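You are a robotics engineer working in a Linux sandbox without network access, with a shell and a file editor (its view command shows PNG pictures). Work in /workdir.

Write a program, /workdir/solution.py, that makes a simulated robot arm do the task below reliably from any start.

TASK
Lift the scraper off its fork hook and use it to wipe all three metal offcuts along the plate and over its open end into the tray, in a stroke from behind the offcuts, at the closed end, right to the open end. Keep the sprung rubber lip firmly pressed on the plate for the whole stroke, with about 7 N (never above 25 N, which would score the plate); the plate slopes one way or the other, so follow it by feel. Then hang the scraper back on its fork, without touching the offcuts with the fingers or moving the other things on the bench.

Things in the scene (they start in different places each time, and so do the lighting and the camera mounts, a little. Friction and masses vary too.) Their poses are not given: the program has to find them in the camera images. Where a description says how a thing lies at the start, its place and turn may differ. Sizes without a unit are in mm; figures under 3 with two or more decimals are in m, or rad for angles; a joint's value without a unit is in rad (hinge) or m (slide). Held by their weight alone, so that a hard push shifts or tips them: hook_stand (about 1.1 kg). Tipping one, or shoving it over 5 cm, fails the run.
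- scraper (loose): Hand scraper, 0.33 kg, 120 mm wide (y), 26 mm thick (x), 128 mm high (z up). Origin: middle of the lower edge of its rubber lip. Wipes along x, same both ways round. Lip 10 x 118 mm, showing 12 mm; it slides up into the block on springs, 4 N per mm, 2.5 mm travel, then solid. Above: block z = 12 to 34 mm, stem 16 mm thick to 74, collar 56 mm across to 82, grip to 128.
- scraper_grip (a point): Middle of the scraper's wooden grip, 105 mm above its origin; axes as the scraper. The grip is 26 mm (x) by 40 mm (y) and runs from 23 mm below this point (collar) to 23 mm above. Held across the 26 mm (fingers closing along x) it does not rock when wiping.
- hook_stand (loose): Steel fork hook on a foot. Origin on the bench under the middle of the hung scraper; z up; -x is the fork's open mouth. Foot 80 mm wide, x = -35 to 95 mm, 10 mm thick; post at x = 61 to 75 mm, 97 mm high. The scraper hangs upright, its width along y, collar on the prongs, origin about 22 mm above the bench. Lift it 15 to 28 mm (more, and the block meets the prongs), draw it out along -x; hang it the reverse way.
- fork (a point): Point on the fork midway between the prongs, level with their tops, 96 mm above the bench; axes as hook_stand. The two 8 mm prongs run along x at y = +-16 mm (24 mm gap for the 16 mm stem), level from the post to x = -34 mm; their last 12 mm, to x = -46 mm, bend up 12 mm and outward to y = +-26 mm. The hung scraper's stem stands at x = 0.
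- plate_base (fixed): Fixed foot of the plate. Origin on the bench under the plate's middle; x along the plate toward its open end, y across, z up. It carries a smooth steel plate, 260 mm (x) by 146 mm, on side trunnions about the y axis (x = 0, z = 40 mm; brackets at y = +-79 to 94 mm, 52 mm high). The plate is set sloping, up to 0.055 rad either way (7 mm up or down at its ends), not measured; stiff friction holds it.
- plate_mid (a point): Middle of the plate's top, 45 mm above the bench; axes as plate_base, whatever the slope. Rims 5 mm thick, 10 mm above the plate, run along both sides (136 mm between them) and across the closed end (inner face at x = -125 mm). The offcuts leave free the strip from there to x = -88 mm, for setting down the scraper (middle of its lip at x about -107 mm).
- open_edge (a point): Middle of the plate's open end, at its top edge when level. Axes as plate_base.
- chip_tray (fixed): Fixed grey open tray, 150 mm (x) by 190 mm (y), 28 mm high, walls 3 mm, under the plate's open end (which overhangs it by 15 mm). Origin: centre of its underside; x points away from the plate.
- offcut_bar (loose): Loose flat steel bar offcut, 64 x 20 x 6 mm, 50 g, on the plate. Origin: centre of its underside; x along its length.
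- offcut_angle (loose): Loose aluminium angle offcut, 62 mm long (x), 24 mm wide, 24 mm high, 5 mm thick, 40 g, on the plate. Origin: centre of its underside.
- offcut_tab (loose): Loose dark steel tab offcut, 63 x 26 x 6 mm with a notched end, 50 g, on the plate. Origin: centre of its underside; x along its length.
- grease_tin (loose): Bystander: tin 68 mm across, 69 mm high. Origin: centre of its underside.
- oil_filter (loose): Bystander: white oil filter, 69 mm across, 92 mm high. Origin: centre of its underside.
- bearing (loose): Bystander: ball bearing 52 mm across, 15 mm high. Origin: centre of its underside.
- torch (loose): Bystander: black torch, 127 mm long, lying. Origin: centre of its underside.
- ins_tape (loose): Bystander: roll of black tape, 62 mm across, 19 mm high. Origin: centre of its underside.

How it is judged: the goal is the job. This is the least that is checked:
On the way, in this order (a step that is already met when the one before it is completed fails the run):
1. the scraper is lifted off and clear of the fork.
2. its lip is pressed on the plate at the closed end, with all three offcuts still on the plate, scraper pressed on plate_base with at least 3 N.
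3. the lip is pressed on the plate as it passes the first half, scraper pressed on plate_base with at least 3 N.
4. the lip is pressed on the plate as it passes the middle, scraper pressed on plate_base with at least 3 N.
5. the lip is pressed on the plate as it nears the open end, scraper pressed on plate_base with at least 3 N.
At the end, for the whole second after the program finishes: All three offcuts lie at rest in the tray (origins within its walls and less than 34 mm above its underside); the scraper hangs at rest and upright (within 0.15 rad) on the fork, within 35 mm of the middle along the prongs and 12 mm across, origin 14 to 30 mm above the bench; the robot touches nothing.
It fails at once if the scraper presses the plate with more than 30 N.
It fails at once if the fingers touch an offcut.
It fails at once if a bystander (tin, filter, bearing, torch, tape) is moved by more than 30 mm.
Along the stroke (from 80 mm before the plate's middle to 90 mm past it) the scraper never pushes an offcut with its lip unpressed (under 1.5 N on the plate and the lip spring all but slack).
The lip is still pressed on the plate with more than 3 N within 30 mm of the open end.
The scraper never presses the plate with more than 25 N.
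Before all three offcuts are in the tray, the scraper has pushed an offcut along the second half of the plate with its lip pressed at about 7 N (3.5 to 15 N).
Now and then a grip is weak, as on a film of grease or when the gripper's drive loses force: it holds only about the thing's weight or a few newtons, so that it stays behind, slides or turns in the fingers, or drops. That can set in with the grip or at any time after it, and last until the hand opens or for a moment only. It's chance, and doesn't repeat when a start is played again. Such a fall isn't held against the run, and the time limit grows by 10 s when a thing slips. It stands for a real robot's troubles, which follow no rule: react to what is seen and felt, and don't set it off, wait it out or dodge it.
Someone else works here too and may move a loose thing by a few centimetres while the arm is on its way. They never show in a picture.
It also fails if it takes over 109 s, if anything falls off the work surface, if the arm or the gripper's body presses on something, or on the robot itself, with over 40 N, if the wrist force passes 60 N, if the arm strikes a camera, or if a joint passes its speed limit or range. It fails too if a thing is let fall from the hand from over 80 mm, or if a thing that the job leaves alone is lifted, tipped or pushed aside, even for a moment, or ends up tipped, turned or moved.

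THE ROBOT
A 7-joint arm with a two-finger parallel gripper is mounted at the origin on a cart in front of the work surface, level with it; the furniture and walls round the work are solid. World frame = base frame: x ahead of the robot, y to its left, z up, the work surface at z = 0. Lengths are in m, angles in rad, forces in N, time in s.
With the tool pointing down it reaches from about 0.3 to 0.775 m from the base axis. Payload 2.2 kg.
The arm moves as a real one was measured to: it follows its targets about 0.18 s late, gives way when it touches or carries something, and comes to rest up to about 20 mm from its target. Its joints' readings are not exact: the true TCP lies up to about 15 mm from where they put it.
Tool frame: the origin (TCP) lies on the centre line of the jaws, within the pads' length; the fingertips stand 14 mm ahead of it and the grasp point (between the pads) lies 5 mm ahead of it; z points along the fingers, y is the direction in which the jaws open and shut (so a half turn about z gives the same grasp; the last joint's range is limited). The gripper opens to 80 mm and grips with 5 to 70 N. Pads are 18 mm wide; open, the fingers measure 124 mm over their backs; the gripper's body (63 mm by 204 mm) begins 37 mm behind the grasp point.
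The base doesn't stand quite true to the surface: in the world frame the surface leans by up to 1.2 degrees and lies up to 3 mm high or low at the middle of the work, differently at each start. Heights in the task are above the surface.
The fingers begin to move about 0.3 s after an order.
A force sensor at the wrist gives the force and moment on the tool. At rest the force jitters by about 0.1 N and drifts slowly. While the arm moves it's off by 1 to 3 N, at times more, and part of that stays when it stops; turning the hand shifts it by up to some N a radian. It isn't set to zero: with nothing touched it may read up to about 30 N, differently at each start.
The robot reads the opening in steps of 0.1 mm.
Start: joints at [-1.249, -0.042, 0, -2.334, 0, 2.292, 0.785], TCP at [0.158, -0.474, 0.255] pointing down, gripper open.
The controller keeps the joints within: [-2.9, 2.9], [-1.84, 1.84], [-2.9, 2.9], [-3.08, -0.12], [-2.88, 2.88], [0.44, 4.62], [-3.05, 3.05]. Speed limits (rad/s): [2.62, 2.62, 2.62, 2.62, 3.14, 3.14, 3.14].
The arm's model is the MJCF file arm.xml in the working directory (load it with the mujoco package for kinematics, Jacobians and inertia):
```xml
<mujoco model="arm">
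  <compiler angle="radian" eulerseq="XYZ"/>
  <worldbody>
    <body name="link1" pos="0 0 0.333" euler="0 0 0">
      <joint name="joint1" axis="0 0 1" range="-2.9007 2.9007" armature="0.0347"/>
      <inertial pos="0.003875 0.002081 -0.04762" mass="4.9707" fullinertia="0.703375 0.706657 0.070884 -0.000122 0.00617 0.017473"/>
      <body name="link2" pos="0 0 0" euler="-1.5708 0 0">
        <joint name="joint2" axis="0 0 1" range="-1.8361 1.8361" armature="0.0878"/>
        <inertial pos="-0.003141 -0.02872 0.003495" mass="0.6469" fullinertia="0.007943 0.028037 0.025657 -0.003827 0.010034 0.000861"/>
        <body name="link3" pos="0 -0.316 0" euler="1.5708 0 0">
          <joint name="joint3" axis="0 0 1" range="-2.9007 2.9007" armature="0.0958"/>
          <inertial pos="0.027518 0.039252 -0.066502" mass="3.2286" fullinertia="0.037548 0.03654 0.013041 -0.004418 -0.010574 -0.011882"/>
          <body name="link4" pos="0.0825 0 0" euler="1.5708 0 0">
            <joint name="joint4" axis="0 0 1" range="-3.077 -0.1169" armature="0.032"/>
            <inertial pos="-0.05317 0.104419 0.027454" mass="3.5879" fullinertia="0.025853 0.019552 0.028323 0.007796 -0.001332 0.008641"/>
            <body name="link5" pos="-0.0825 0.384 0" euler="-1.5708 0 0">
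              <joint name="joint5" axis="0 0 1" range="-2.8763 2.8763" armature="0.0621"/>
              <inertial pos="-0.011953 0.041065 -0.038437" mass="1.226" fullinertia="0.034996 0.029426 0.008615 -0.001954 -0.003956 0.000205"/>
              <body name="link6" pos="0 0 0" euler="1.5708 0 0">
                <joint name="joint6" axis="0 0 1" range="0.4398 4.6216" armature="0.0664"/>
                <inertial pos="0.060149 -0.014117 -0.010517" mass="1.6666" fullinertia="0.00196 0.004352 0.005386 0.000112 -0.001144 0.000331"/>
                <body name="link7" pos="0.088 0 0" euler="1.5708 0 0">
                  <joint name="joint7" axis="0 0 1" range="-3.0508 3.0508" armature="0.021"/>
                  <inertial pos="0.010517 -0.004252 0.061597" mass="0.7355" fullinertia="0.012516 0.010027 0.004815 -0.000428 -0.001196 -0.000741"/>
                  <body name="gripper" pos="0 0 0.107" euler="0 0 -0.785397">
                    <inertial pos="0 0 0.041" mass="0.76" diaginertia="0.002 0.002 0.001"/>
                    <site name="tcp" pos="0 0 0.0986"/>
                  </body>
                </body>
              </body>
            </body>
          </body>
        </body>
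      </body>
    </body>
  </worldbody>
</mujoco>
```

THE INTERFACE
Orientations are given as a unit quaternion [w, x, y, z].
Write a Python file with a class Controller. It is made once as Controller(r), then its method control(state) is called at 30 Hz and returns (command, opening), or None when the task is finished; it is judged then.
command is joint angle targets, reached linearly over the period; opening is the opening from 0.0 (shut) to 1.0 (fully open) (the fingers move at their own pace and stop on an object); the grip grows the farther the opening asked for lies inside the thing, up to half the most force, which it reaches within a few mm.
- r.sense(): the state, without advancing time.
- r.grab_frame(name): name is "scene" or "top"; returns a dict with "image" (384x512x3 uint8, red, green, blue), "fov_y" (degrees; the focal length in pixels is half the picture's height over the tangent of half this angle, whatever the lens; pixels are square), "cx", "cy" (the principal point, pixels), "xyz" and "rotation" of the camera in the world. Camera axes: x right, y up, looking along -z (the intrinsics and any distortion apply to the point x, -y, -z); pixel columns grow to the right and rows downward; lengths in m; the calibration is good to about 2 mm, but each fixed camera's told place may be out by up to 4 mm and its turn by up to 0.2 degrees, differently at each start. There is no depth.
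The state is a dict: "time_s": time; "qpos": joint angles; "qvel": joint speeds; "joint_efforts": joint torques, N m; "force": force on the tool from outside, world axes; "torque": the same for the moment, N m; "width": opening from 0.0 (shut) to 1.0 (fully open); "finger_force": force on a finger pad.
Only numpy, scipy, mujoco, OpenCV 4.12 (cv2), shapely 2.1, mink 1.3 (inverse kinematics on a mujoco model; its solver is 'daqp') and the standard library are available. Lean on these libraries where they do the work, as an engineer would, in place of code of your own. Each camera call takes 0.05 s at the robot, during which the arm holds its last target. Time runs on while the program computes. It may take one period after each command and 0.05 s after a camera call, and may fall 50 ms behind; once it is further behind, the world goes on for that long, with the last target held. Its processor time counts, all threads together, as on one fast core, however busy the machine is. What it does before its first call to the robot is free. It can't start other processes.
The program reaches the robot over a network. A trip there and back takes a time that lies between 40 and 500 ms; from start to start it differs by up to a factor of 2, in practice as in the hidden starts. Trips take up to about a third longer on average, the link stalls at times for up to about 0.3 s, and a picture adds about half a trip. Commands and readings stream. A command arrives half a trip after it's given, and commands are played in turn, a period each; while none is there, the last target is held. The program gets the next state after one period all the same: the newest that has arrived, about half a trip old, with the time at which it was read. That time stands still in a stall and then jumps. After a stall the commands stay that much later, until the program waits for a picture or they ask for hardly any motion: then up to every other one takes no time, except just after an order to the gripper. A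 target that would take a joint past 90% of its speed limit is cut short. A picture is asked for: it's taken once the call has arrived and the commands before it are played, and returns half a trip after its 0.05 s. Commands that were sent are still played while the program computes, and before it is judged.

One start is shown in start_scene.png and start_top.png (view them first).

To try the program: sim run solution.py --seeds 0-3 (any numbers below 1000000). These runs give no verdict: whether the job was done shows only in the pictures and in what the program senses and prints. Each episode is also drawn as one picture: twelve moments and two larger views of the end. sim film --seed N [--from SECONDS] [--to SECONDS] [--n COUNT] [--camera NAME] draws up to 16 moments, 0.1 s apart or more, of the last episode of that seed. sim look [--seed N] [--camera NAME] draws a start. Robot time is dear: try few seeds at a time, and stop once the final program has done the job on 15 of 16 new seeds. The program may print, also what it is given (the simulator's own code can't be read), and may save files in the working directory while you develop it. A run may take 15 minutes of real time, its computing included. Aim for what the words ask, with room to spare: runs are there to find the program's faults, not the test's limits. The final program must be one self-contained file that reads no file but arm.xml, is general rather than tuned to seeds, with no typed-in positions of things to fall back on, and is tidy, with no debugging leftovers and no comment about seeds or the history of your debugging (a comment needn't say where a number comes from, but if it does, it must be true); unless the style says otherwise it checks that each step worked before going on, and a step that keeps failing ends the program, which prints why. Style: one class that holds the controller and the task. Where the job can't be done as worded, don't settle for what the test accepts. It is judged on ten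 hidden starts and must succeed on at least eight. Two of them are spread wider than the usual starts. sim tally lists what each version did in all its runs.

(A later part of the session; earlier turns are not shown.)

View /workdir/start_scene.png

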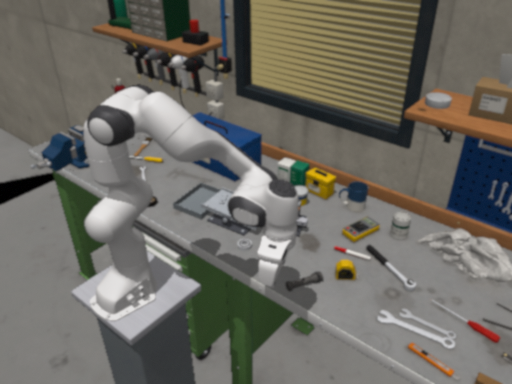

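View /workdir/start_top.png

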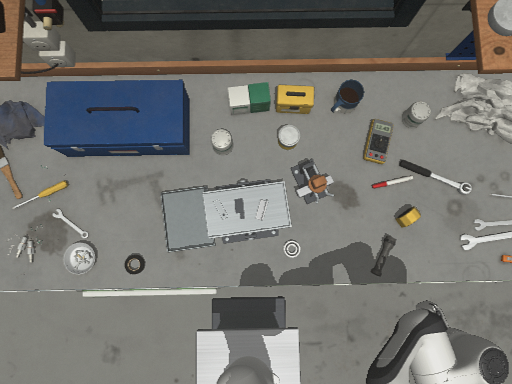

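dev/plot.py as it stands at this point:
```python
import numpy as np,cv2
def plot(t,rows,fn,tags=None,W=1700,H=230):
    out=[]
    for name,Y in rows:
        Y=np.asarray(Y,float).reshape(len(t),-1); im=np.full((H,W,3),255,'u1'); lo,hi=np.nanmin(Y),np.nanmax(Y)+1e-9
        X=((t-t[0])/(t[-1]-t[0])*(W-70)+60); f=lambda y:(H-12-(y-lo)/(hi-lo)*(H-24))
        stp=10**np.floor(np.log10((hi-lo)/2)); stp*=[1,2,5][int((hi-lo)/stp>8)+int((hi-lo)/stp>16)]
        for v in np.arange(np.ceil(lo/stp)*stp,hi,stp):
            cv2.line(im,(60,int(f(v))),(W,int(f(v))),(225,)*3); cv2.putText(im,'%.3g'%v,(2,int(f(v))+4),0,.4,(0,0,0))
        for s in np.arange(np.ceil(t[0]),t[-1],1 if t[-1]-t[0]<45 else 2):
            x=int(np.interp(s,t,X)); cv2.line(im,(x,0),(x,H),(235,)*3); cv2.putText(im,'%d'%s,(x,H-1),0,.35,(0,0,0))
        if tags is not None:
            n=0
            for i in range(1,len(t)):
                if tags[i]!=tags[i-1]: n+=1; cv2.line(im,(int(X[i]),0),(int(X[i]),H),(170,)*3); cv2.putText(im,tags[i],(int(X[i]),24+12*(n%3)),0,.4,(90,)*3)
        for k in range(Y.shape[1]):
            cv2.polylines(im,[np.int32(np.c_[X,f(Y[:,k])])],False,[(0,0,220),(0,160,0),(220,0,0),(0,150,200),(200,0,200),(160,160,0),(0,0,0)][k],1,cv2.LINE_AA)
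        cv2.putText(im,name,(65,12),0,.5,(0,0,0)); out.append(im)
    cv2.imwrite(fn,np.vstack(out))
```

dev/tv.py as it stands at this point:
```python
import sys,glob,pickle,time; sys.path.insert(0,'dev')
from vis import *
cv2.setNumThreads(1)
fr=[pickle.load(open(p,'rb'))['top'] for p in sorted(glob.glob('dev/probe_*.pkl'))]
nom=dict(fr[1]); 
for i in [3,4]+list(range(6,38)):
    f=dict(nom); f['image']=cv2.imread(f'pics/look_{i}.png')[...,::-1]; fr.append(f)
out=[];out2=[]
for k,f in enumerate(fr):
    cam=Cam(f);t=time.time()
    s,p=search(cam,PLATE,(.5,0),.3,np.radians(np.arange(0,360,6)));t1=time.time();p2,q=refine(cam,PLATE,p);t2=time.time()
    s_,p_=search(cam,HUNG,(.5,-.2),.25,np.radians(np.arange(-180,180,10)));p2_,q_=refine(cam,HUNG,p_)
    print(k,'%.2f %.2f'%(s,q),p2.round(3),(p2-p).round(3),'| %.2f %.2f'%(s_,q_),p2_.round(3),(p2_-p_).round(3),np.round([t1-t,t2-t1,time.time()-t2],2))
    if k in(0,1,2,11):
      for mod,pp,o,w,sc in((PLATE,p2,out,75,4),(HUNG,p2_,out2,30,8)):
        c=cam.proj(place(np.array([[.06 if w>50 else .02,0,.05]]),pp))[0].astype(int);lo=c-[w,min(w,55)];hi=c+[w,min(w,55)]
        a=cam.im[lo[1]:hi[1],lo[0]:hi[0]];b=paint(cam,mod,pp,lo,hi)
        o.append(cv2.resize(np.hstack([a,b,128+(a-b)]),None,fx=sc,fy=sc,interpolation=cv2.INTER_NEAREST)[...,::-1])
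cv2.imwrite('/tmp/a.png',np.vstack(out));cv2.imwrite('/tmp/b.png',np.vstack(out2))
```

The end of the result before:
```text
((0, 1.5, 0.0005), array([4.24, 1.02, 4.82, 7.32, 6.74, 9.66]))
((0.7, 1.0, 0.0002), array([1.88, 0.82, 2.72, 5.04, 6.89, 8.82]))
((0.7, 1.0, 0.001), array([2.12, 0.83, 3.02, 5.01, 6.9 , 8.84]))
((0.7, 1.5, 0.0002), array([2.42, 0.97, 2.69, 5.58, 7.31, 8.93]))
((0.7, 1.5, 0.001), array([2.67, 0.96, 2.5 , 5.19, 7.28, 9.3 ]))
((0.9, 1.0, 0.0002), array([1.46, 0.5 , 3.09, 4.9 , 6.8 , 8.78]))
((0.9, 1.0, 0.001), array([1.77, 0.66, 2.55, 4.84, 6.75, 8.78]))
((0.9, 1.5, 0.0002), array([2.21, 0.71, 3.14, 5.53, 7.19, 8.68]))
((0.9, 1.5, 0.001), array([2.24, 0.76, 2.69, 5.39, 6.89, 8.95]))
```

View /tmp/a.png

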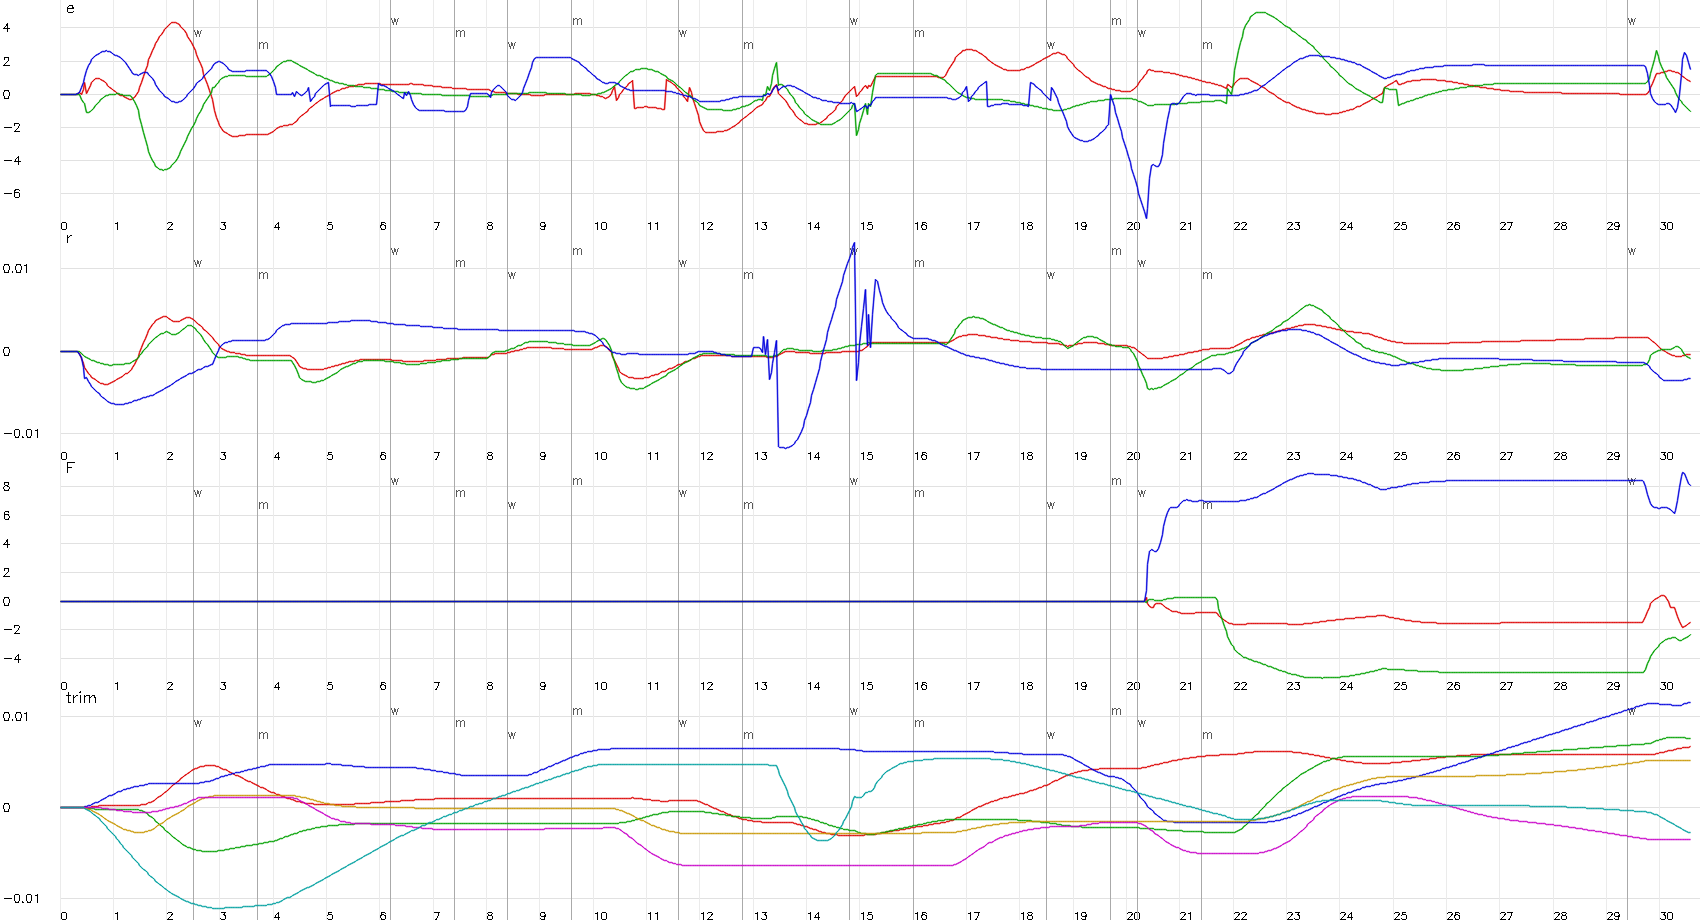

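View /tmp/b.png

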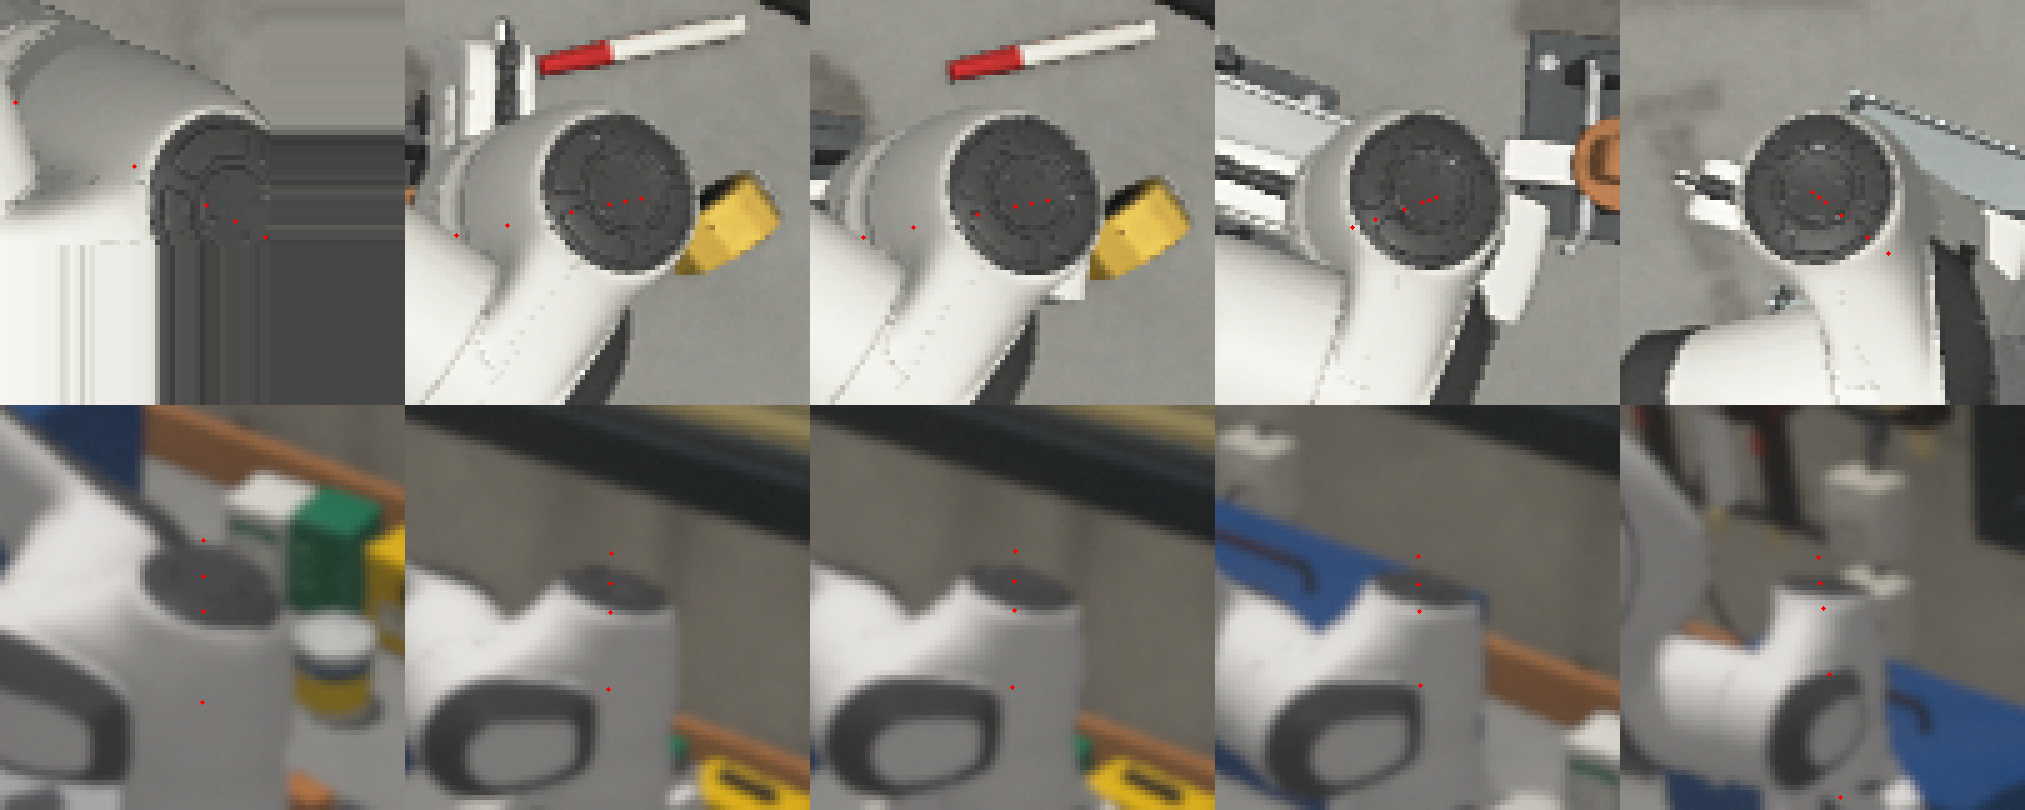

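```bash
cd /workdir; cat > solution.py <<'E'
"""Take the scraper off its fork, wipe the offcuts into the tray, hang it back."""
from collections import deque
from types import SimpleNamespace

import cv2
import mink
import mujoco
import numpy as np
from scipy.spatial.transform import Rotation

DT = 1 / 30
UP = np.array([0.0, 0.0, 1.0])

# The arm's spring law and joint friction, from logged torques.
JOINT_STIFFNESS = np.array([42, 33, 47, 25, 35, 25, 11.0])
TOOL_STIFFNESS = np.array([350, 350, 390, 15, 13, 13.0])
JOINT_FRICTION = np.array([0.68, 1.03, 0.54, 0.95, 0.54, 0.5, 0.43])
CONTACT_STIFFNESS = 800.0
CAP_CENTRE = np.array([0.088, 0.072, 0.0])   # the dark cap on the wrist, in link6's frame
CAP_RADIUS = 0.033

LIP_BELOW_TCP = 0.098
WEIGHT = 3.2
PRESS = 7.0
HUNG_Z = 0.022
LIFT = 0.023
MOUTH_X = -0.075
CARRY_Z = 0.125
PLATE_Z = 0.045
START_X = -0.109
EDGE_X = 0.130
OPEN, SHUT = 0.85, 0.0


def box(x0, x1, y0, y1, *zs):
    return np.array([(x, y, z) for x in (x0, x1) for y in (y0, y1) for z in zs]) / 1000


def disc(x, y, radius, *zs, n=16):
    angles = np.arange(n) * 2 * np.pi / n
    return np.array([(x + radius * np.cos(a), y + radius * np.sin(a), z) for a in angles for z in zs]) / 1000


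def rod(a, b):
    return np.vstack([disc(x, y, 3.7, z, n=8) for x, y, z in (a, b)])


SHADES = dict(bench=(140, 140, 135), dark=(80, 82, 85), black=(40, 40, 42), steel=(200, 200, 200),
              bolt=(200, 200, 200), white=(230, 230, 225), collar=(185, 122, 78), grip=(185, 122, 78),
              flank=(100, 62, 35), tray=(150, 155, 155), wall=(80, 80, 80), rim=(215, 215, 215),
              inner=(150, 150, 150))
FOOT = ([('dark', box(-35, 95, -40, 40, 0, 10))] + [('bolt', disc(75, y, 5.5, 13)) for y in (-27, 27)]
        + [('black', box(61, 75, -18, 18, 10, 97))])
FORK = [('dark', box(61, 75, -20, 20, 97))] + [
    ('steel', rod(*ends)) for s in (-1, 1)
    for ends in (((62, 16 * s, 92), (-34, 16 * s, 92)), ((-34, 16 * s, 92), (-46, 26 * s, 104)))]
BLOCK = [('wall', box(-13, 13, -60, 60, 34, 56)), ('white', box(-13, 13, -60, 60, 56))]
HANDLE = [('flank', disc(0, 0, 28, 96, 104)), ('collar', disc(0, 0, 28, 104)),
          ('flank', box(-13, 13, -20, 20, 104, 150)), ('grip', box(-13, 13, -20, 20, 150))]
PLATE = ([('dark', box(-90, 90, -94, 94, 0, 8))]
         + [('bolt', disc(x, y, 5.5, 10)) for x in (-75, 75) for y in (-82, 82)]
         + [('wall', box(115, 265, -95, 95, 0, 28)), ('tray', box(118, 262, -92, 92, 3)),
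            ('rim', box(-130, 130, -73, 73, 45, 55)), ('inner', box(-125, 130, -68, 68, 55)),
            ('steel', box(-124, 130, -67, 67, 45))])


def turn(yaw):
    c, s = np.cos(yaw), np.sin(yaw)
    return np.array([[c, -s, 0], [s, c, 0], [0, 0, 1]])


def place(pose, points):
    """Points given in the frame of a thing at pose (x, y, yaw), in the world."""
    return np.asarray(points) @ turn(pose[2]).T + [pose[0], pose[1], 0]


def placed(shape, pose):
    return [(shade, place(pose, points)) for shade, points in shape]


def plate_parts(pose):
    return placed(PLATE, pose)


def stand_parts(pose):
    return placed(FOOT + FORK, pose)


def hung_parts(poses):
    stand, scraper = poses[:3], poses[-3:]
    return placed(FOOT, stand) + placed(BLOCK, scraper) + placed(FORK, stand) + placed(HANDLE, scraper)


def camera(frame):
    image = frame['image'].astype(np.float32)
    return SimpleNamespace(
        image=image, xyz=np.array(frame['xyz']), centre=np.array([frame['cx'], frame['cy']]),
        axes=Rotation.from_quat(frame['rotation'], scalar_first=True).as_matrix() * [1, -1, -1],
        focal=len(image) / 2 / np.tan(np.radians(frame['fov_y']) / 2))


def project(cam, points):
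    v = (points - cam.xyz) @ cam.axes
    return v[..., :2] / v[..., 2:] * cam.focal + cam.centre


def unproject(cam, pixel, z):
    ray = cam.axes @ np.r_[(pixel - cam.centre) / cam.focal, 1]
    return cam.xyz + ray * (z - cam.xyz[2]) / ray[2]


def window(cam, parts, margin):
    pixels = project(cam, np.vstack([points for _, points in parts]))
    return np.floor(pixels.min(0) - margin).astype(int), np.ceil(pixels.max(0) + margin).astype(int)


def coverage(cam, parts, lo, hi):
    """The share of each pixel of the window that each shade covers; later parts hide earlier ones."""
    shades = ['bench'] + sorted({shade for shade, _ in parts})
    layers = np.zeros((len(shades), hi[1] - lo[1], hi[0] - lo[0]), np.float32)
    layers[0] = 1
    for shade, points in parts:
        hull = cv2.convexHull((project(cam, points) - lo).astype(np.float32))[:, 0]
        a = np.maximum(np.floor(hull.min(0) - 1).astype(int), 0)
        b = np.minimum(np.ceil(hull.max(0) + 2).astype(int), hi - lo)
        if (b <= a).any():
            continue
        edges = np.roll(hull, -1, 0) - hull
        normals = edges[:, ::-1] * np.float32([-1, 1]) / (np.hypot(*edges.T)[:, None] + 1e-9)
        us, vs = (np.arange(a[k], b[k], dtype=np.float32) for k in (0, 1))
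        depth = normals[:, 0, None, None] * us + (
            normals[:, 1, None, None] * vs[:, None] - (normals * hull).sum(1)[:, None, None])
        share = np.clip(depth.min(0) + 0.5, 0, 1)
        patch = layers[:, a[1]:b[1], a[0]:b[0]]
        patch *= 1 - share
        patch[shades.index(shade)] += share
    return shades, layers


def band(image, sigma, ratio=3):
    return cv2.GaussianBlur(image, (0, 0), sigma) - cv2.GaussianBlur(image, (0, 0), ratio * sigma)


def features(image):
    return band(np.dstack([image.mean(2), 1.5 * (image[..., 0] - image[..., 2])]), 0.8, 4)


def search(cam, parts_at, near, reach, yaws):
    """Coarse pose within reach of a point, by template matching at half size: (pose, correlation)."""
    half = SimpleNamespace(xyz=cam.xyz, axes=cam.axes, focal=cam.focal / 2, centre=cam.centre / 2 - 0.25)
    pad = 200
    scene = features(cv2.resize(cam.image, None, fx=0.5, fy=0.5, interpolation=cv2.INTER_AREA))
    scene = cv2.copyMakeBorder(scene, pad, pad, pad, pad, cv2.BORDER_CONSTANT)
    span = int(reach * half.focal / cam.xyz[2]) + 1
    best = None, -1.0
    for yaw in yaws:
        parts = parts_at(np.r_[near[:2], yaw])
        lo, hi = window(half, parts, 3)
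        shades, layers = coverage(half, parts, lo, hi)
        template = features(np.tensordot(layers, np.float32([SHADES[s] for s in shades]), (0, 0)))
        a, b = lo + pad - span, hi + pad + span
        _, score, _, at = cv2.minMaxLoc(cv2.matchTemplate(scene[a[1]:b[1], a[0]:b[0]], template, cv2.TM_CCORR_NORMED))
        if score > best[1]:
            z = np.mean([points[:, 2].max() for _, points in parts])
            found = unproject(half, project(half, np.r_[near[:2], z]) + at - span, z)
            best = np.r_[found[:2], yaw], score
    return best


def refine(cam, parts_at, pose):
    """Fit poses (x, y, yaw, ...) and the shades' colours to the picture: (poses, share explained)."""
    pose = np.array(pose, float)
    steps = np.resize([5e-4, 5e-4, 4e-3], len(pose))
    for sigma in (1.6, 1.6, 1.6, 1.2, 1.2, 0.7, 0.7, 0.7, 0.7):
        lo, hi = window(cam, parts_at(pose), 6)
        lo, hi = np.maximum(lo, 0), np.minimum(hi, cam.image.shape[1::-1])
        if (hi - lo < 8).any():
            return pose, 0.0
        seen = band(cam.image[lo[1]:hi[1], lo[0]:hi[0]], sigma).reshape(-1, 3)
        layers = coverage(cam, parts_at(pose), lo, hi)[1][1:]
        basis = np.stack([band(layer, sigma).ravel() for layer in layers], 1)
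        weight = np.ones(len(seen), np.float32)
        for _ in range(3):
            weighted = basis.T * weight
            colours = np.linalg.solve(weighted @ basis + 0.01 * np.eye(len(layers), dtype=np.float32), weighted @ seen)
            residual = seen - basis @ colours
            weight = 1 / (1 + (residual ** 2).mean(1) / 100)
        slopes = np.array([
            band(np.tensordot(coverage(cam, parts_at(pose + step), lo, hi)[1][1:] - layers, colours, (0, 0)), sigma).ravel()
            for step in np.diag(steps)])
        weighted = slopes * np.repeat(weight, 3)
        pose += 1.3 * steps * np.linalg.solve(weighted @ slopes.T + np.eye(len(pose)), weighted @ residual.ravel())
    near = np.abs(basis).sum(1) > 0.02
    return pose, 1 - (residual[near] ** 2).sum() / (seen[near] ** 2).sum()


def tray_outline(cam, pose):
    """How clearly the tray's three free walls show, were the plate at this pose."""
    grey = cam.image.mean(2)
    relief = cv2.dilate(grey, np.ones((4, 4))) - cv2.erode(grey, np.ones((4, 4)))
    corners = np.array([(0.14, -0.094, 0.028), (0.264, -0.094, 0.028), (0.264, 0.094, 0.028), (0.14, 0.094, 0.028)])
    pixels = project(cam, place(pose, np.vstack(np.linspace(corners[:-1], corners[1:], 30)))).astype(np.float32)
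    return np.minimum(cv2.remap(relief, pixels[None], None, cv2.INTER_LINEAR), 25).mean()


def wood_centre(cam, point, reach=0.07):
    """Pixel at the middle of the orange handle nearest a point; None if none shows."""
    pixel = project(cam, point)
    scale = cam.focal / np.linalg.norm(point - cam.xyz)
    hue, saturation, value = cv2.split(cv2.cvtColor(cam.image / 255, cv2.COLOR_RGB2HSV))
    mask = (hue > 12) & (hue < 36) & (saturation > 0.38) & (value > 0.12)
    _, _, stats, centres = cv2.connectedComponentsWithStats(mask.astype(np.uint8))
    area = stats[1:, cv2.CC_STAT_AREA] / scale ** 2
    distance = np.where((area > 4e-4) & (area < 5e-3), np.linalg.norm(centres[1:] - pixel, axis=1), np.inf)
    return centres[1 + distance.argmin()] if distance.min(initial=np.inf) < reach * scale else None


class Controller:
    def __init__(self, r):
        self.robot = r
        self.model = mujoco.MjModel.from_xml_path('arm.xml')
        self.planned, self.measured = mink.Configuration(self.model), mink.Configuration(self.model)
        self.reach_task = mink.FrameTask('tcp', 'site', position_cost=1.0, orientation_cost=0.3)
        self.elbow_task = mink.PostureTask(self.model, cost=[0, 0, 0.01, 0, 0, 0, 0])
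        self.elbow_task.set_target(np.zeros(7))
        self.limits = [mink.ConfigurationLimit(self.model, min_distance_from_limits=0.05)]
        self.forces = deque(maxlen=8)
        self.read(r.sense())
        self.planned.update(self.state['qpos'])
        self.goal, self.goal_axes = self.lip.copy(), self.axes.copy()
        self.history = deque([(self.goal, self.goal_axes)] * 18, maxlen=18)
        self.trim = np.zeros(6)
        self.error = np.zeros(6)
        self.slide = np.zeros(7)
        self.zero = np.zeros(6)
        self.shift = np.zeros(3)
        self.load = self.carried = self.press = 0.0
        self.opening = OPEN
        self.task = self.run()

    def control(self, state):
        self.read(state)
        try:
            next(self.task)
        except StopIteration:
            return None
        except RuntimeError as reason:
            print(f'Stopped: {reason}')
            return None
        return self.servo(), self.opening

    # ---- servo

    def read(self, state):
        self.state = state
        self.measured.update(state['qpos'])
        tcp = self.measured.get_transform_frame_to_world('tcp', 'site')
        x, y, z = tcp.rotation().as_matrix().T
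        self.axes = np.column_stack([-y, -x, -z])
        self.lip = tcp.translation() + LIP_BELOW_TCP * z
        self.forces.append(np.r_[state['force'], state['torque']])

    def wrench(self, samples=3):
        return np.mean(list(self.forces)[-samples:], 0) - self.zero

    def tare(self):
        self.zero = np.mean(self.forces, 0)

    def servo(self):
        self.history.append((self.goal, self.goal_axes))
        points, axes = map(np.array, zip(*list(self.history)[:12]))
        errors = np.c_[points - self.lip, Rotation.from_matrix(axes @ self.axes.T).as_rotvec()]
        if self.press:
            errors[:, 2] = 0
            self.goal = self.goal + UP * 1.5 * DT * np.clip(self.wrench()[2] - self.press, -5, 12) / CONTACT_STIFFNESS
        self.error = errors[np.linalg.norm(errors * [1, 1, 1, 0.2, 0.2, 0.2], axis=1).argmin()]
        slack, most = np.repeat([3e-4, 1e-3], 3), np.repeat([0.006, 0.02], 3)
        self.trim += 1.1 * DT * np.clip(self.error - np.clip(self.error, -slack, slack), -most, most)
        self.trim = np.clip(self.trim, -4 * most, 4 * most)

        x, y, z = (Rotation.from_rotvec(self.trim[3:]).as_matrix() @ self.goal_axes).T
        self.reach_task.set_target(mink.SE3.from_rotation_and_translation(
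            mink.SO3.from_matrix(np.column_stack([-y, -x, -z])), self.goal + self.trim[:3] + LIP_BELOW_TCP * z))
        before = self.planned.q
        for _ in range(2):
            step = mink.solve_ik(self.planned, [self.reach_task, self.elbow_task], 1.0, 'daqp', 1e-6, limits=self.limits)
            self.planned.integrate_inplace(np.clip(step, -0.03, 0.03), 1.0)

        self.slide = np.clip(self.slide + (self.planned.q - before) / 3e-4, -1, 1)
        self.load += np.clip(self.carried - self.press - self.load, -0.3, 0.3)
        jacobian = np.zeros((6, 7))
        mujoco.mj_jacSite(self.model, self.planned.data, jacobian[:3], jacobian[3:], 0)
        stiffness = np.diag(JOINT_STIFFNESS) + jacobian.T * TOOL_STIFFNESS @ jacobian
        return self.planned.q + np.linalg.solve(stiffness, JOINT_FRICTION * self.slide + jacobian[2] * self.load)

    # ---- motions

    def wait(self, seconds):
        for _ in range(round(seconds / DT)):
            yield

    def move(self, goal, axes=None, speed=0.2, stop=None):
        start, start_axes = self.goal, self.goal_axes
        twist = Rotation.from_matrix((start_axes if axes is None else axes) @ start_axes.T).as_rotvec()
        seconds = 0.3 + max(np.linalg.norm(goal - start) / speed, np.linalg.norm(twist) / 1.0)
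        for u in np.linspace(0, 1, round(seconds / DT) + 1)[1:]:
            u = u * u * (3 - 2 * u)
            self.goal = start + u * (goal - start)
            self.goal_axes = Rotation.from_rotvec(u * twist).as_matrix() @ start_axes
            yield
        return True

    def settle(self, tolerance=0.0015, seconds=1.8):
        yield from self.wait(0.55)
        for _ in range(round((seconds - 0.55) / DT)):
            if np.linalg.norm(self.goal - self.lip) < tolerance and np.abs(self.state['qvel']).max() < 0.02:
                break
            yield

    def feel(self, direction, distance, speed, force):
        """Advance until something resists; where the lip then was, or None."""
        start, trim = self.goal, self.trim.copy()
        for k in range(round((distance / speed + 0.5) / DT)):
            self.goal = start + direction * min(distance, speed * DT * k)
            yield
            if -self.wrench()[:3] @ direction > force:
                touched = self.lip.copy()
                self.goal = self.goal + direction * ((touched - self.goal) @ direction)
                return touched
        return None

    # ---- looking

    def look(self, name):
        cam = camera(self.robot.grab_frame(name))
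        self.read(self.robot.sense())
        return cam

    def find_plate(self, cam):
        ahead = np.array([0.5, 0.0])
        pose, score = search(cam, plate_parts, ahead, 0.3, np.radians(np.arange(0, 360, 6)))
        if score < 0.3:
            raise RuntimeError('the plate is not to be seen')
        fits = [refine(cam, plate_parts, pose + [0, 0, flip])[0] for flip in (0, np.pi)]
        return max(fits, key=lambda fit: tray_outline(cam, fit))

    def find_hung(self, cam, near, reach, yaws):
        pose, score = search(cam, hung_parts, near, reach, yaws)
        pose, score = search(cam, hung_parts, pose, 0.015, pose[2] + np.radians(np.arange(-12, 13, 4)))
        poses, fit = refine(cam, hung_parts, np.r_[pose, pose])
        self.stand, self.scraper = poses[:3], poses[3:]
        self.note('hung', score, fit, poses, (poses[3:] - poses[:3]) @ turn(poses[2]))

    def calibrate(self, cam):
        link = self.measured.get_transform_frame_to_world('link6', 'body')
        centre = link.apply(CAP_CENTRE)
        z = 1000 * (centre[2] - self.shift[2])
        shape = [('white', disc(0, 0, 1000 * CAP_RADIUS + 6, z, n=32)), ('dark', disc(0, 0, 1000 * CAP_RADIUS, z, n=32))]

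        def cap_parts(pose):
            return placed(shape, (pose[0], pose[1], 0))

        pose, score = search(cam, cap_parts, centre, 0.04, [0])
        pose, fit = refine(cam, cap_parts, pose[:2])
        self.shift[:2] = centre[:2] - pose
        self.note('cap', score, fit, self.shift, link.rotation().inverse().apply(np.r_[-self.shift[:2], 0]))

    def view_stand(self, z):
        """Hold the hand beside the stand, where it hides it from neither camera."""
        beside = np.r_[self.stand[:2] + [-0.12, 0.2 * np.sign(self.stand[1] - self.top.xyz[1])], 0.1]
        spot = unproject(self.top, project(self.top, beside), z + 0.3)
        yield from self.move(np.r_[spot[:2], z], turn(self.stand[2]))
        yield from self.settle(0.01)

    def note(self, *a):
        pass

    # ---- the job

    def run(self):
        self.top = self.look('top')
        self.plate = self.find_plate(self.top)
        self.note('plate', self.plate)
        self.find_hung(self.top, np.array([0.5, 0.0]), 0.5, np.radians(np.arange(-180, 180, 12)))
        yield from self.grasp()
        yield from self.unhook()
        yield from self.set_down()
        yield from self.stroke()
        yield from self.hang()

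    def grasp(self):
        yield from self.view_stand(0.22)
        self.find_hung(self.look('top'), self.stand, 0.08, self.stand[2] + np.radians(np.arange(-36, 37, 12)))
        handle = place(self.scraper, [0, 0, 0.12])
        before = wood_centre(self.look('scene'), handle)
        yield from self.move(place(self.scraper, [0, 0, 0.095]) + self.shift, turn(self.scraper[2]))
        yield from self.settle(0.004)
        self.calibrate(self.look('top'))
        self.note('wood', before, wood_centre(self.look('scene'), handle))
        yield from self.move(place(self.scraper, [0, 0, 0.075]) + self.shift)
        yield from self.settle()
        self.tare()
        yield from self.move(self.goal - 0.03 * UP, speed=0.04)
        touched = yield from self.feel(-UP, 0.045, 0.015, 2.0)
        self.note('palm', touched, self.wrench())
        self.shift[2] = touched[2] + 0.002 - HUNG_Z
        self.calibrate(self.look('top'))
        yield from self.move(np.r_[self.goal[:2], touched[2] + 0.002])
        yield from self.settle()
        self.tare()
        self.opening = SHUT
        yield from self.wait(1.2)
        self.note('grip', self.state['width'] * 80, self.state['finger_force'], self.wrench())
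        self.goal = self.lip.copy()
        self.picked = self.lip - place(self.scraper, [0, 0, HUNG_Z])

    def unhook(self):
        self.carried = WEIGHT
        yield from self.move(self.goal + LIFT * UP, speed=0.03)
        yield from self.settle()
        self.note('lifted', self.wrench(8))
        self.tare()
        out = -turn(self.stand[2])[:, 0]
        mouth = place(self.stand, [MOUTH_X, 0, HUNG_Z + LIFT]) + self.picked
        way = mouth - self.goal
        blocked = yield from self.feel(way / np.linalg.norm(way), np.linalg.norm(way), 0.04, 3.0)
        self.note('out', blocked)
        yield from self.settle(0.003)
        self.look('scene')
        yield from self.move(self.goal + (CARRY_Z - HUNG_Z - LIFT) * UP, speed=0.12)

    def set_down(self):
        axes = turn(self.plate[2])
        yield from self.move(place(self.plate, [START_X, 0, CARRY_Z]) + self.shift, axes)
        yield from self.move(self.goal - 0.04 * UP, speed=0.1)
        yield from self.settle(0.004)
        self.calibrate(self.look('top'))
        self.look('scene')
        yield from self.move(place(self.plate, [START_X, 0, 0.075]) + self.shift)
        yield from self.settle()
        self.tare()
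        touched = yield from self.feel(-UP, 0.055, 0.015, 2.0)
        local = lambda p: None if p is None else (p - self.shift - np.r_[self.plate[:2], 0]) @ axes * 1000
        self.note('down', local(touched), self.wrench())
        home = np.r_[self.goal[:2], touched[2] + 0.004]
        sides = []
        for d in (axes[:, 1], -axes[:, 1], -axes[:, 0]):
            yield from self.move(home)
            yield from self.settle()
            self.tare()
            side = yield from self.feel(d, 0.024, 0.012, 2.0)
            self.note('side', local(side), self.wrench())
            sides.append(side)
        home = home + axes[:, 1] * (((sides[0] + sides[1]) / 2 - home) @ axes[:, 1])
        yield from self.move(home)
        yield from self.settle()
        self.tare()
        yield from self.feel(-UP, 0.02, 0.01, 1.5)

    def stroke(self):
        along = turn(self.plate[2])[:, 0]
        self.press = PRESS
        yield from self.wait(1.5)
        self.note('stroke')
        edge = place(self.plate, [EDGE_X, 0, 0]) + self.shift
        speed = 0.0
        while (edge - self.goal) @ along > 0:
            speed = min(0.03, speed + 0.04 * DT)
            self.goal = self.goal + along * speed * DT
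            yield
        yield from self.wait(0.6)
        self.press = 0.0
        self.note('end')
        self.goal = self.lip.copy()
        yield from self.move(self.goal + 0.015 * along + 0.003 * UP, speed=0.03)
        yield from self.move(np.r_[self.goal[:2], CARRY_Z + self.shift[2]], speed=0.12)

    def hang(self):
        yield from self.view_stand(CARRY_Z + self.shift[2])
        cam = self.look('top')
        pose, score = search(cam, stand_parts, self.stand, 0.08, self.stand[2] + np.radians(np.arange(-30, 31, 5)))
        pose, fit = refine(cam, stand_parts, pose)
        self.note('stand', score, fit, pose - self.stand)
        self.stand = pose
        axes = turn(self.stand[2])
        yield from self.move(place(self.stand, [MOUTH_X, 0, CARRY_Z]) + self.picked, axes)
        yield from self.move(place(self.stand, [MOUTH_X, 0, HUNG_Z + LIFT]) + self.picked, speed=0.08)
        yield from self.settle()
        self.look('scene')
        self.tare()
        blocked = yield from self.feel(axes[:, 0], 0.006 - MOUTH_X, 0.035, 3.0)
        yield from self.settle()
        self.tare()
        touched = yield from self.feel(-UP, 0.04, 0.015, 2.0)
        self.note('hung', blocked, touched - self.picked, self.wrench())
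        self.carried = 0.0
        yield from self.wait(0.3)
        self.opening = OPEN
        yield from self.wait(1.0)
        yield from self.move(self.goal + 0.07 * UP, speed=0.08)
        yield from self.view_stand(0.15)
        self.find_hung(self.look('top'), self.stand, 0.08, [self.stand[2]])
E
cat > dev/wrap.py <<'E'

import pickle as _pk, time as _tm, os as _os
np.set_printoptions(precision=4,suppress=True,linewidth=200)
_Base=Controller
class Controller(_Base):
    def __init__(s,r):
        s.L=[];s.P=[];s.N=[];s.key=None
        s.proxy=SimpleNamespace(sense=r.sense,grab_frame=lambda n:s._grab(r,n))
        super().__init__(s.proxy)
    def _tag(s):
        import inspect
        g=s.task;n=[]
        while g is not None: n.append(g.gi_code.co_name); g=g.gi_yieldfrom
        return n
    def _grab(s,r,n):
        f=r.grab_frame(n);s.P.append((n,f,r.sense(),s.L[-1]['tag'] if s.L else 'start',s.shift.copy()))
        if s.key is None: s.key='%.4f'%f['xyz'][0]; print('key',s.key)
        return f
    def note(s,*a):
        print('%.1f'%s.state['time_s'],*[round(float(x),3) if isinstance(x,(float,np.floating)) else x for x in a])
    def _dump(s):
        _pk.dump((s.L,s.P,{k:getattr(s,k,None) for k in('plate','stand','scraper')}),open('/workdir/dev/logs/%s.pkl'%s.key,'wb'))
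    def control(s,st):
        try: out=super().control(st)
        except Exception:
            s._dump(); raise
        s.L.append(dict(st,tag='.'.join(s._tag()[-2:]),goal=s.goal.copy(),lip=s.lip.copy(),axes=s.axes.copy(),err=s.error.copy(),trim=s.trim.copy(),w=s.wrench(1),press=s.press,op=s.opening))
        if out is None or len(s.L)%150==0: s._dump()
        return out
E
mkdir -p dev/logs
cat > dev/go.sh <<'E'
cd /workdir; cat solution.py dev/wrap.py > dev/logged.py; sim run dev/logged.py --seeds $1 | tee dev/last.txt
python - <<'P'
import re,shutil
for m in re.finditer(r'seed (\d+): (?:(?!\nseed ).)*?key (\S+)',open('dev/last.txt').read(),re.S):
    try: shutil.move(f'dev/logs/{m[2]}.pkl',f'dev/logs/s{m[1]}.pkl')
    except Exception as e: print(e)
P
E
cat > dev/show.py <<'E'
import sys;sys.path.insert(0,'dev')
from plot import *;import pickle
L,P,D=pickle.load(open(f'dev/logs/s{sys.argv[1]}.pkl','rb'))
if len(sys.argv)>2: L=[l for l in L if float(sys.argv[2])<=l['time_s']<=float(sys.argv[3])]
g=lambda k:np.array([l[k] for l in L]);t=g('time_s');A=g('axes');w=g('w');loc=lambda v:np.einsum('nij,ni->nj',A,v)
plot(t,[('err mm',np.clip(loc(g('err')[:,:3])*1e3,-8,8)),('rot err',np.clip(loc(g('err')[:,3:]),-.02,.02)),('F',loc(w[:,:3])),('M',loc(w[:,3:])),('z',np.clip(np.c_[g('lip')[:,2],g('goal')[:,2]],-1,.08)*1e3),('width,ff',np.c_[np.minimum(g('width')*80,40),g('finger_force')]),('trim',g('trim'))],'/tmp/a.png',[x.split('.')[0] for x in g('tag')])
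E
bash dev/go.sh 0-1; python dev/show.py 0
```

View /tmp/a.png

```text
seed 0: ran (69.08 s, 1.12 s of it while the program computed)
  peaks (forces smoothed over 0.04 s; joint_speed as a share of its limit): {'wrist_N': 6.92, 'joint_speed': 0.28}
  printed:
    key 0.4099
    0.2 plate [ 0.4729 -0.0413  1.2302]
    0.2 hung 0.884 0.832 [ 0.472  -0.3112 -0.0861  0.4799 -0.3105 -0.0944] [ 0.0078  0.0014 -0.0083]
    3.4 hung 0.893 0.792 [ 0.472  -0.3113 -0.0856  0.4799 -0.3105 -0.0939] [ 0.0078  0.0015 -0.0082]
    5.9 cap 0.394 0.492 [-0.0043 -0.0016  0.    ] [ 0.0028 -0.     -0.0037]
    6.2 wood [299.3316 222.2959] [299.4124 222.7006]
    10.3 palm [ 0.4762 -0.3126  0.0248] [-0.3899  0.0942  2.1892  0.0317  0.0405  0.0018]
    10.6 cap 0.57 0.724 [-0.0036 -0.0005  0.0048] [ 0.0027 -0.     -0.0024]
    12.7 grip 25.783 34.414 [ 0.1125 -0.0171  0.6578 -0.0145 -0.0301 -0.0069]
    14.3 lifted [ 0.1679  0.2396 -3.3248  0.0086 -0.0227 -0.0014]
    16.9 out None
    21.9 cap 0.507 0.574 [-0.0036 -0.0005  0.0048] [ 0.0033  0.     -0.0016]
    26.3 down [-109.157     0.3317   41.8669] [-1.2517  0.5064  2.1371  0.1196  0.217   0.0139]
    30.0 side [-109.2211    9.9954   46.6657] [ 2.3528  0.5046 -0.7006  0.0844 -0.6468 -0.0656]
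    33.5 side [-108.8971   -8.3555   46.2119] [-1.9734  0.907   0.8901  0.1958  0.4657  0.0103]
    36.6 side [-124.2505   -0.0573   46.4822] [ 1.1383  1.9163 -0.0121  0.5519 -0.2485 -0.1118]
    40.2 stroke
    49.2 end
    54.8 stand 0.797 0.781 [ 0.      0.     -0.0015]
    63.0 hung None [ 0.4777 -0.3123  0.0224] [-0.5667  0.3474  2.375   0.0588  0.0738  0.0032]
    67.5 hung 0.893 0.791 [ 0.472  -0.3113 -0.0856  0.4735 -0.3131 -0.0852] [ 0.0016 -0.0016  0.0004]
seed 1: stopped at 36.09 s: the program stopped with an error, or used up its computing time (36.09 s, 1.4 s of it while the program computed)
  peaks (forces smoothed over 0.04 s; joint_speed as a share of its limit): {'wrist_N': 4.34, 'joint_speed': 0.23}
  printed:
    Traceback (most recent call last):
      File "/workdir/dev/logged.py", line 526, in control
        try: out=super().control(st)
                 ~~~~~~~~~~~~~~~^^^^
      File "/workdir/dev/logged.py", line 244, in control
        next(self.task)
        ~~~~^^^^^^^^^^^
      File "/workdir/dev/logged.py", line 387, in run
        yield from self.set_down()
      File "/workdir/dev/logged.py", line 454, in set_down
        home = home + axes[:, 1] * (((sides[0] + sides[1]) / 2 - home) @ axes[:, 1])
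                                      ~~~~~~~~~^~~~~~~~~~
    TypeError: unsupported operand type(s) for +: 'NoneType' and 'NoneType'
    key 0.4349
    0.2 plate [ 0.5833 -0.0688  1.8281]
    0.2 hung 0.797 0.647 [ 0.3979 -0.3507  0.2786  0.4045 -0.3471  0.2616] [ 0.0074  0.0016 -0.017 ]
    3.6 hung 0.764 0.612 [ 0.3979 -0.3509  0.28    0.4045 -0.3472  0.2602] [ 0.0074  0.0017 -0.0198]
    5.9 cap 0.566 0.636 [-0.0004 -0.0062  0.    ] [-0.0037 -0.     -0.005 ]
    6.1 wood [295.6142 245.2913] [295.8033 245.5738]
    9.7 palm [ 0.404  -0.3537  0.0281] [-0.1801  0.0403  2.5807  0.0338  0.0934 -0.0071]
    10.0 cap 0.564 0.698 [ 0.0011 -0.0033  0.0081] [-0.003   0.     -0.0018]
    12.3 grip 25.783 34.588 [ 0.2062 -0.0116 -0.2611 -0.024   0.0201 -0.0065]
    13.9 lifted [-0.0863 -0.0138 -3.6071  0.0068  0.0169  0.0016]
    16.5 out None
    21.8 cap 0.616 0.614 [ 0.0004 -0.0039  0.0081] [-0.0015  0.     -0.0036]
    24.6 down [-109.5308    0.5132   57.2328] [-1.302  -0.09    2.1595  0.0042  0.2276  0.0133]
    28.7 side None [-0.4667 -0.3044  0.102  -0.0055  0.0063 -0.0015]
    32.5 side None [-0.4664  0.081   0.0293 -0.004   0.0662  0.0001]
    36.0 side None [-0.1936  0.1719  0.2333  0.0565 -0.0017 -0.0004]
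seed 0 drawn, picture: /workdir/pics/film_5_0.png
seed 1 drawn, picture: /workdir/pics/film_5_1.png
2 run
```

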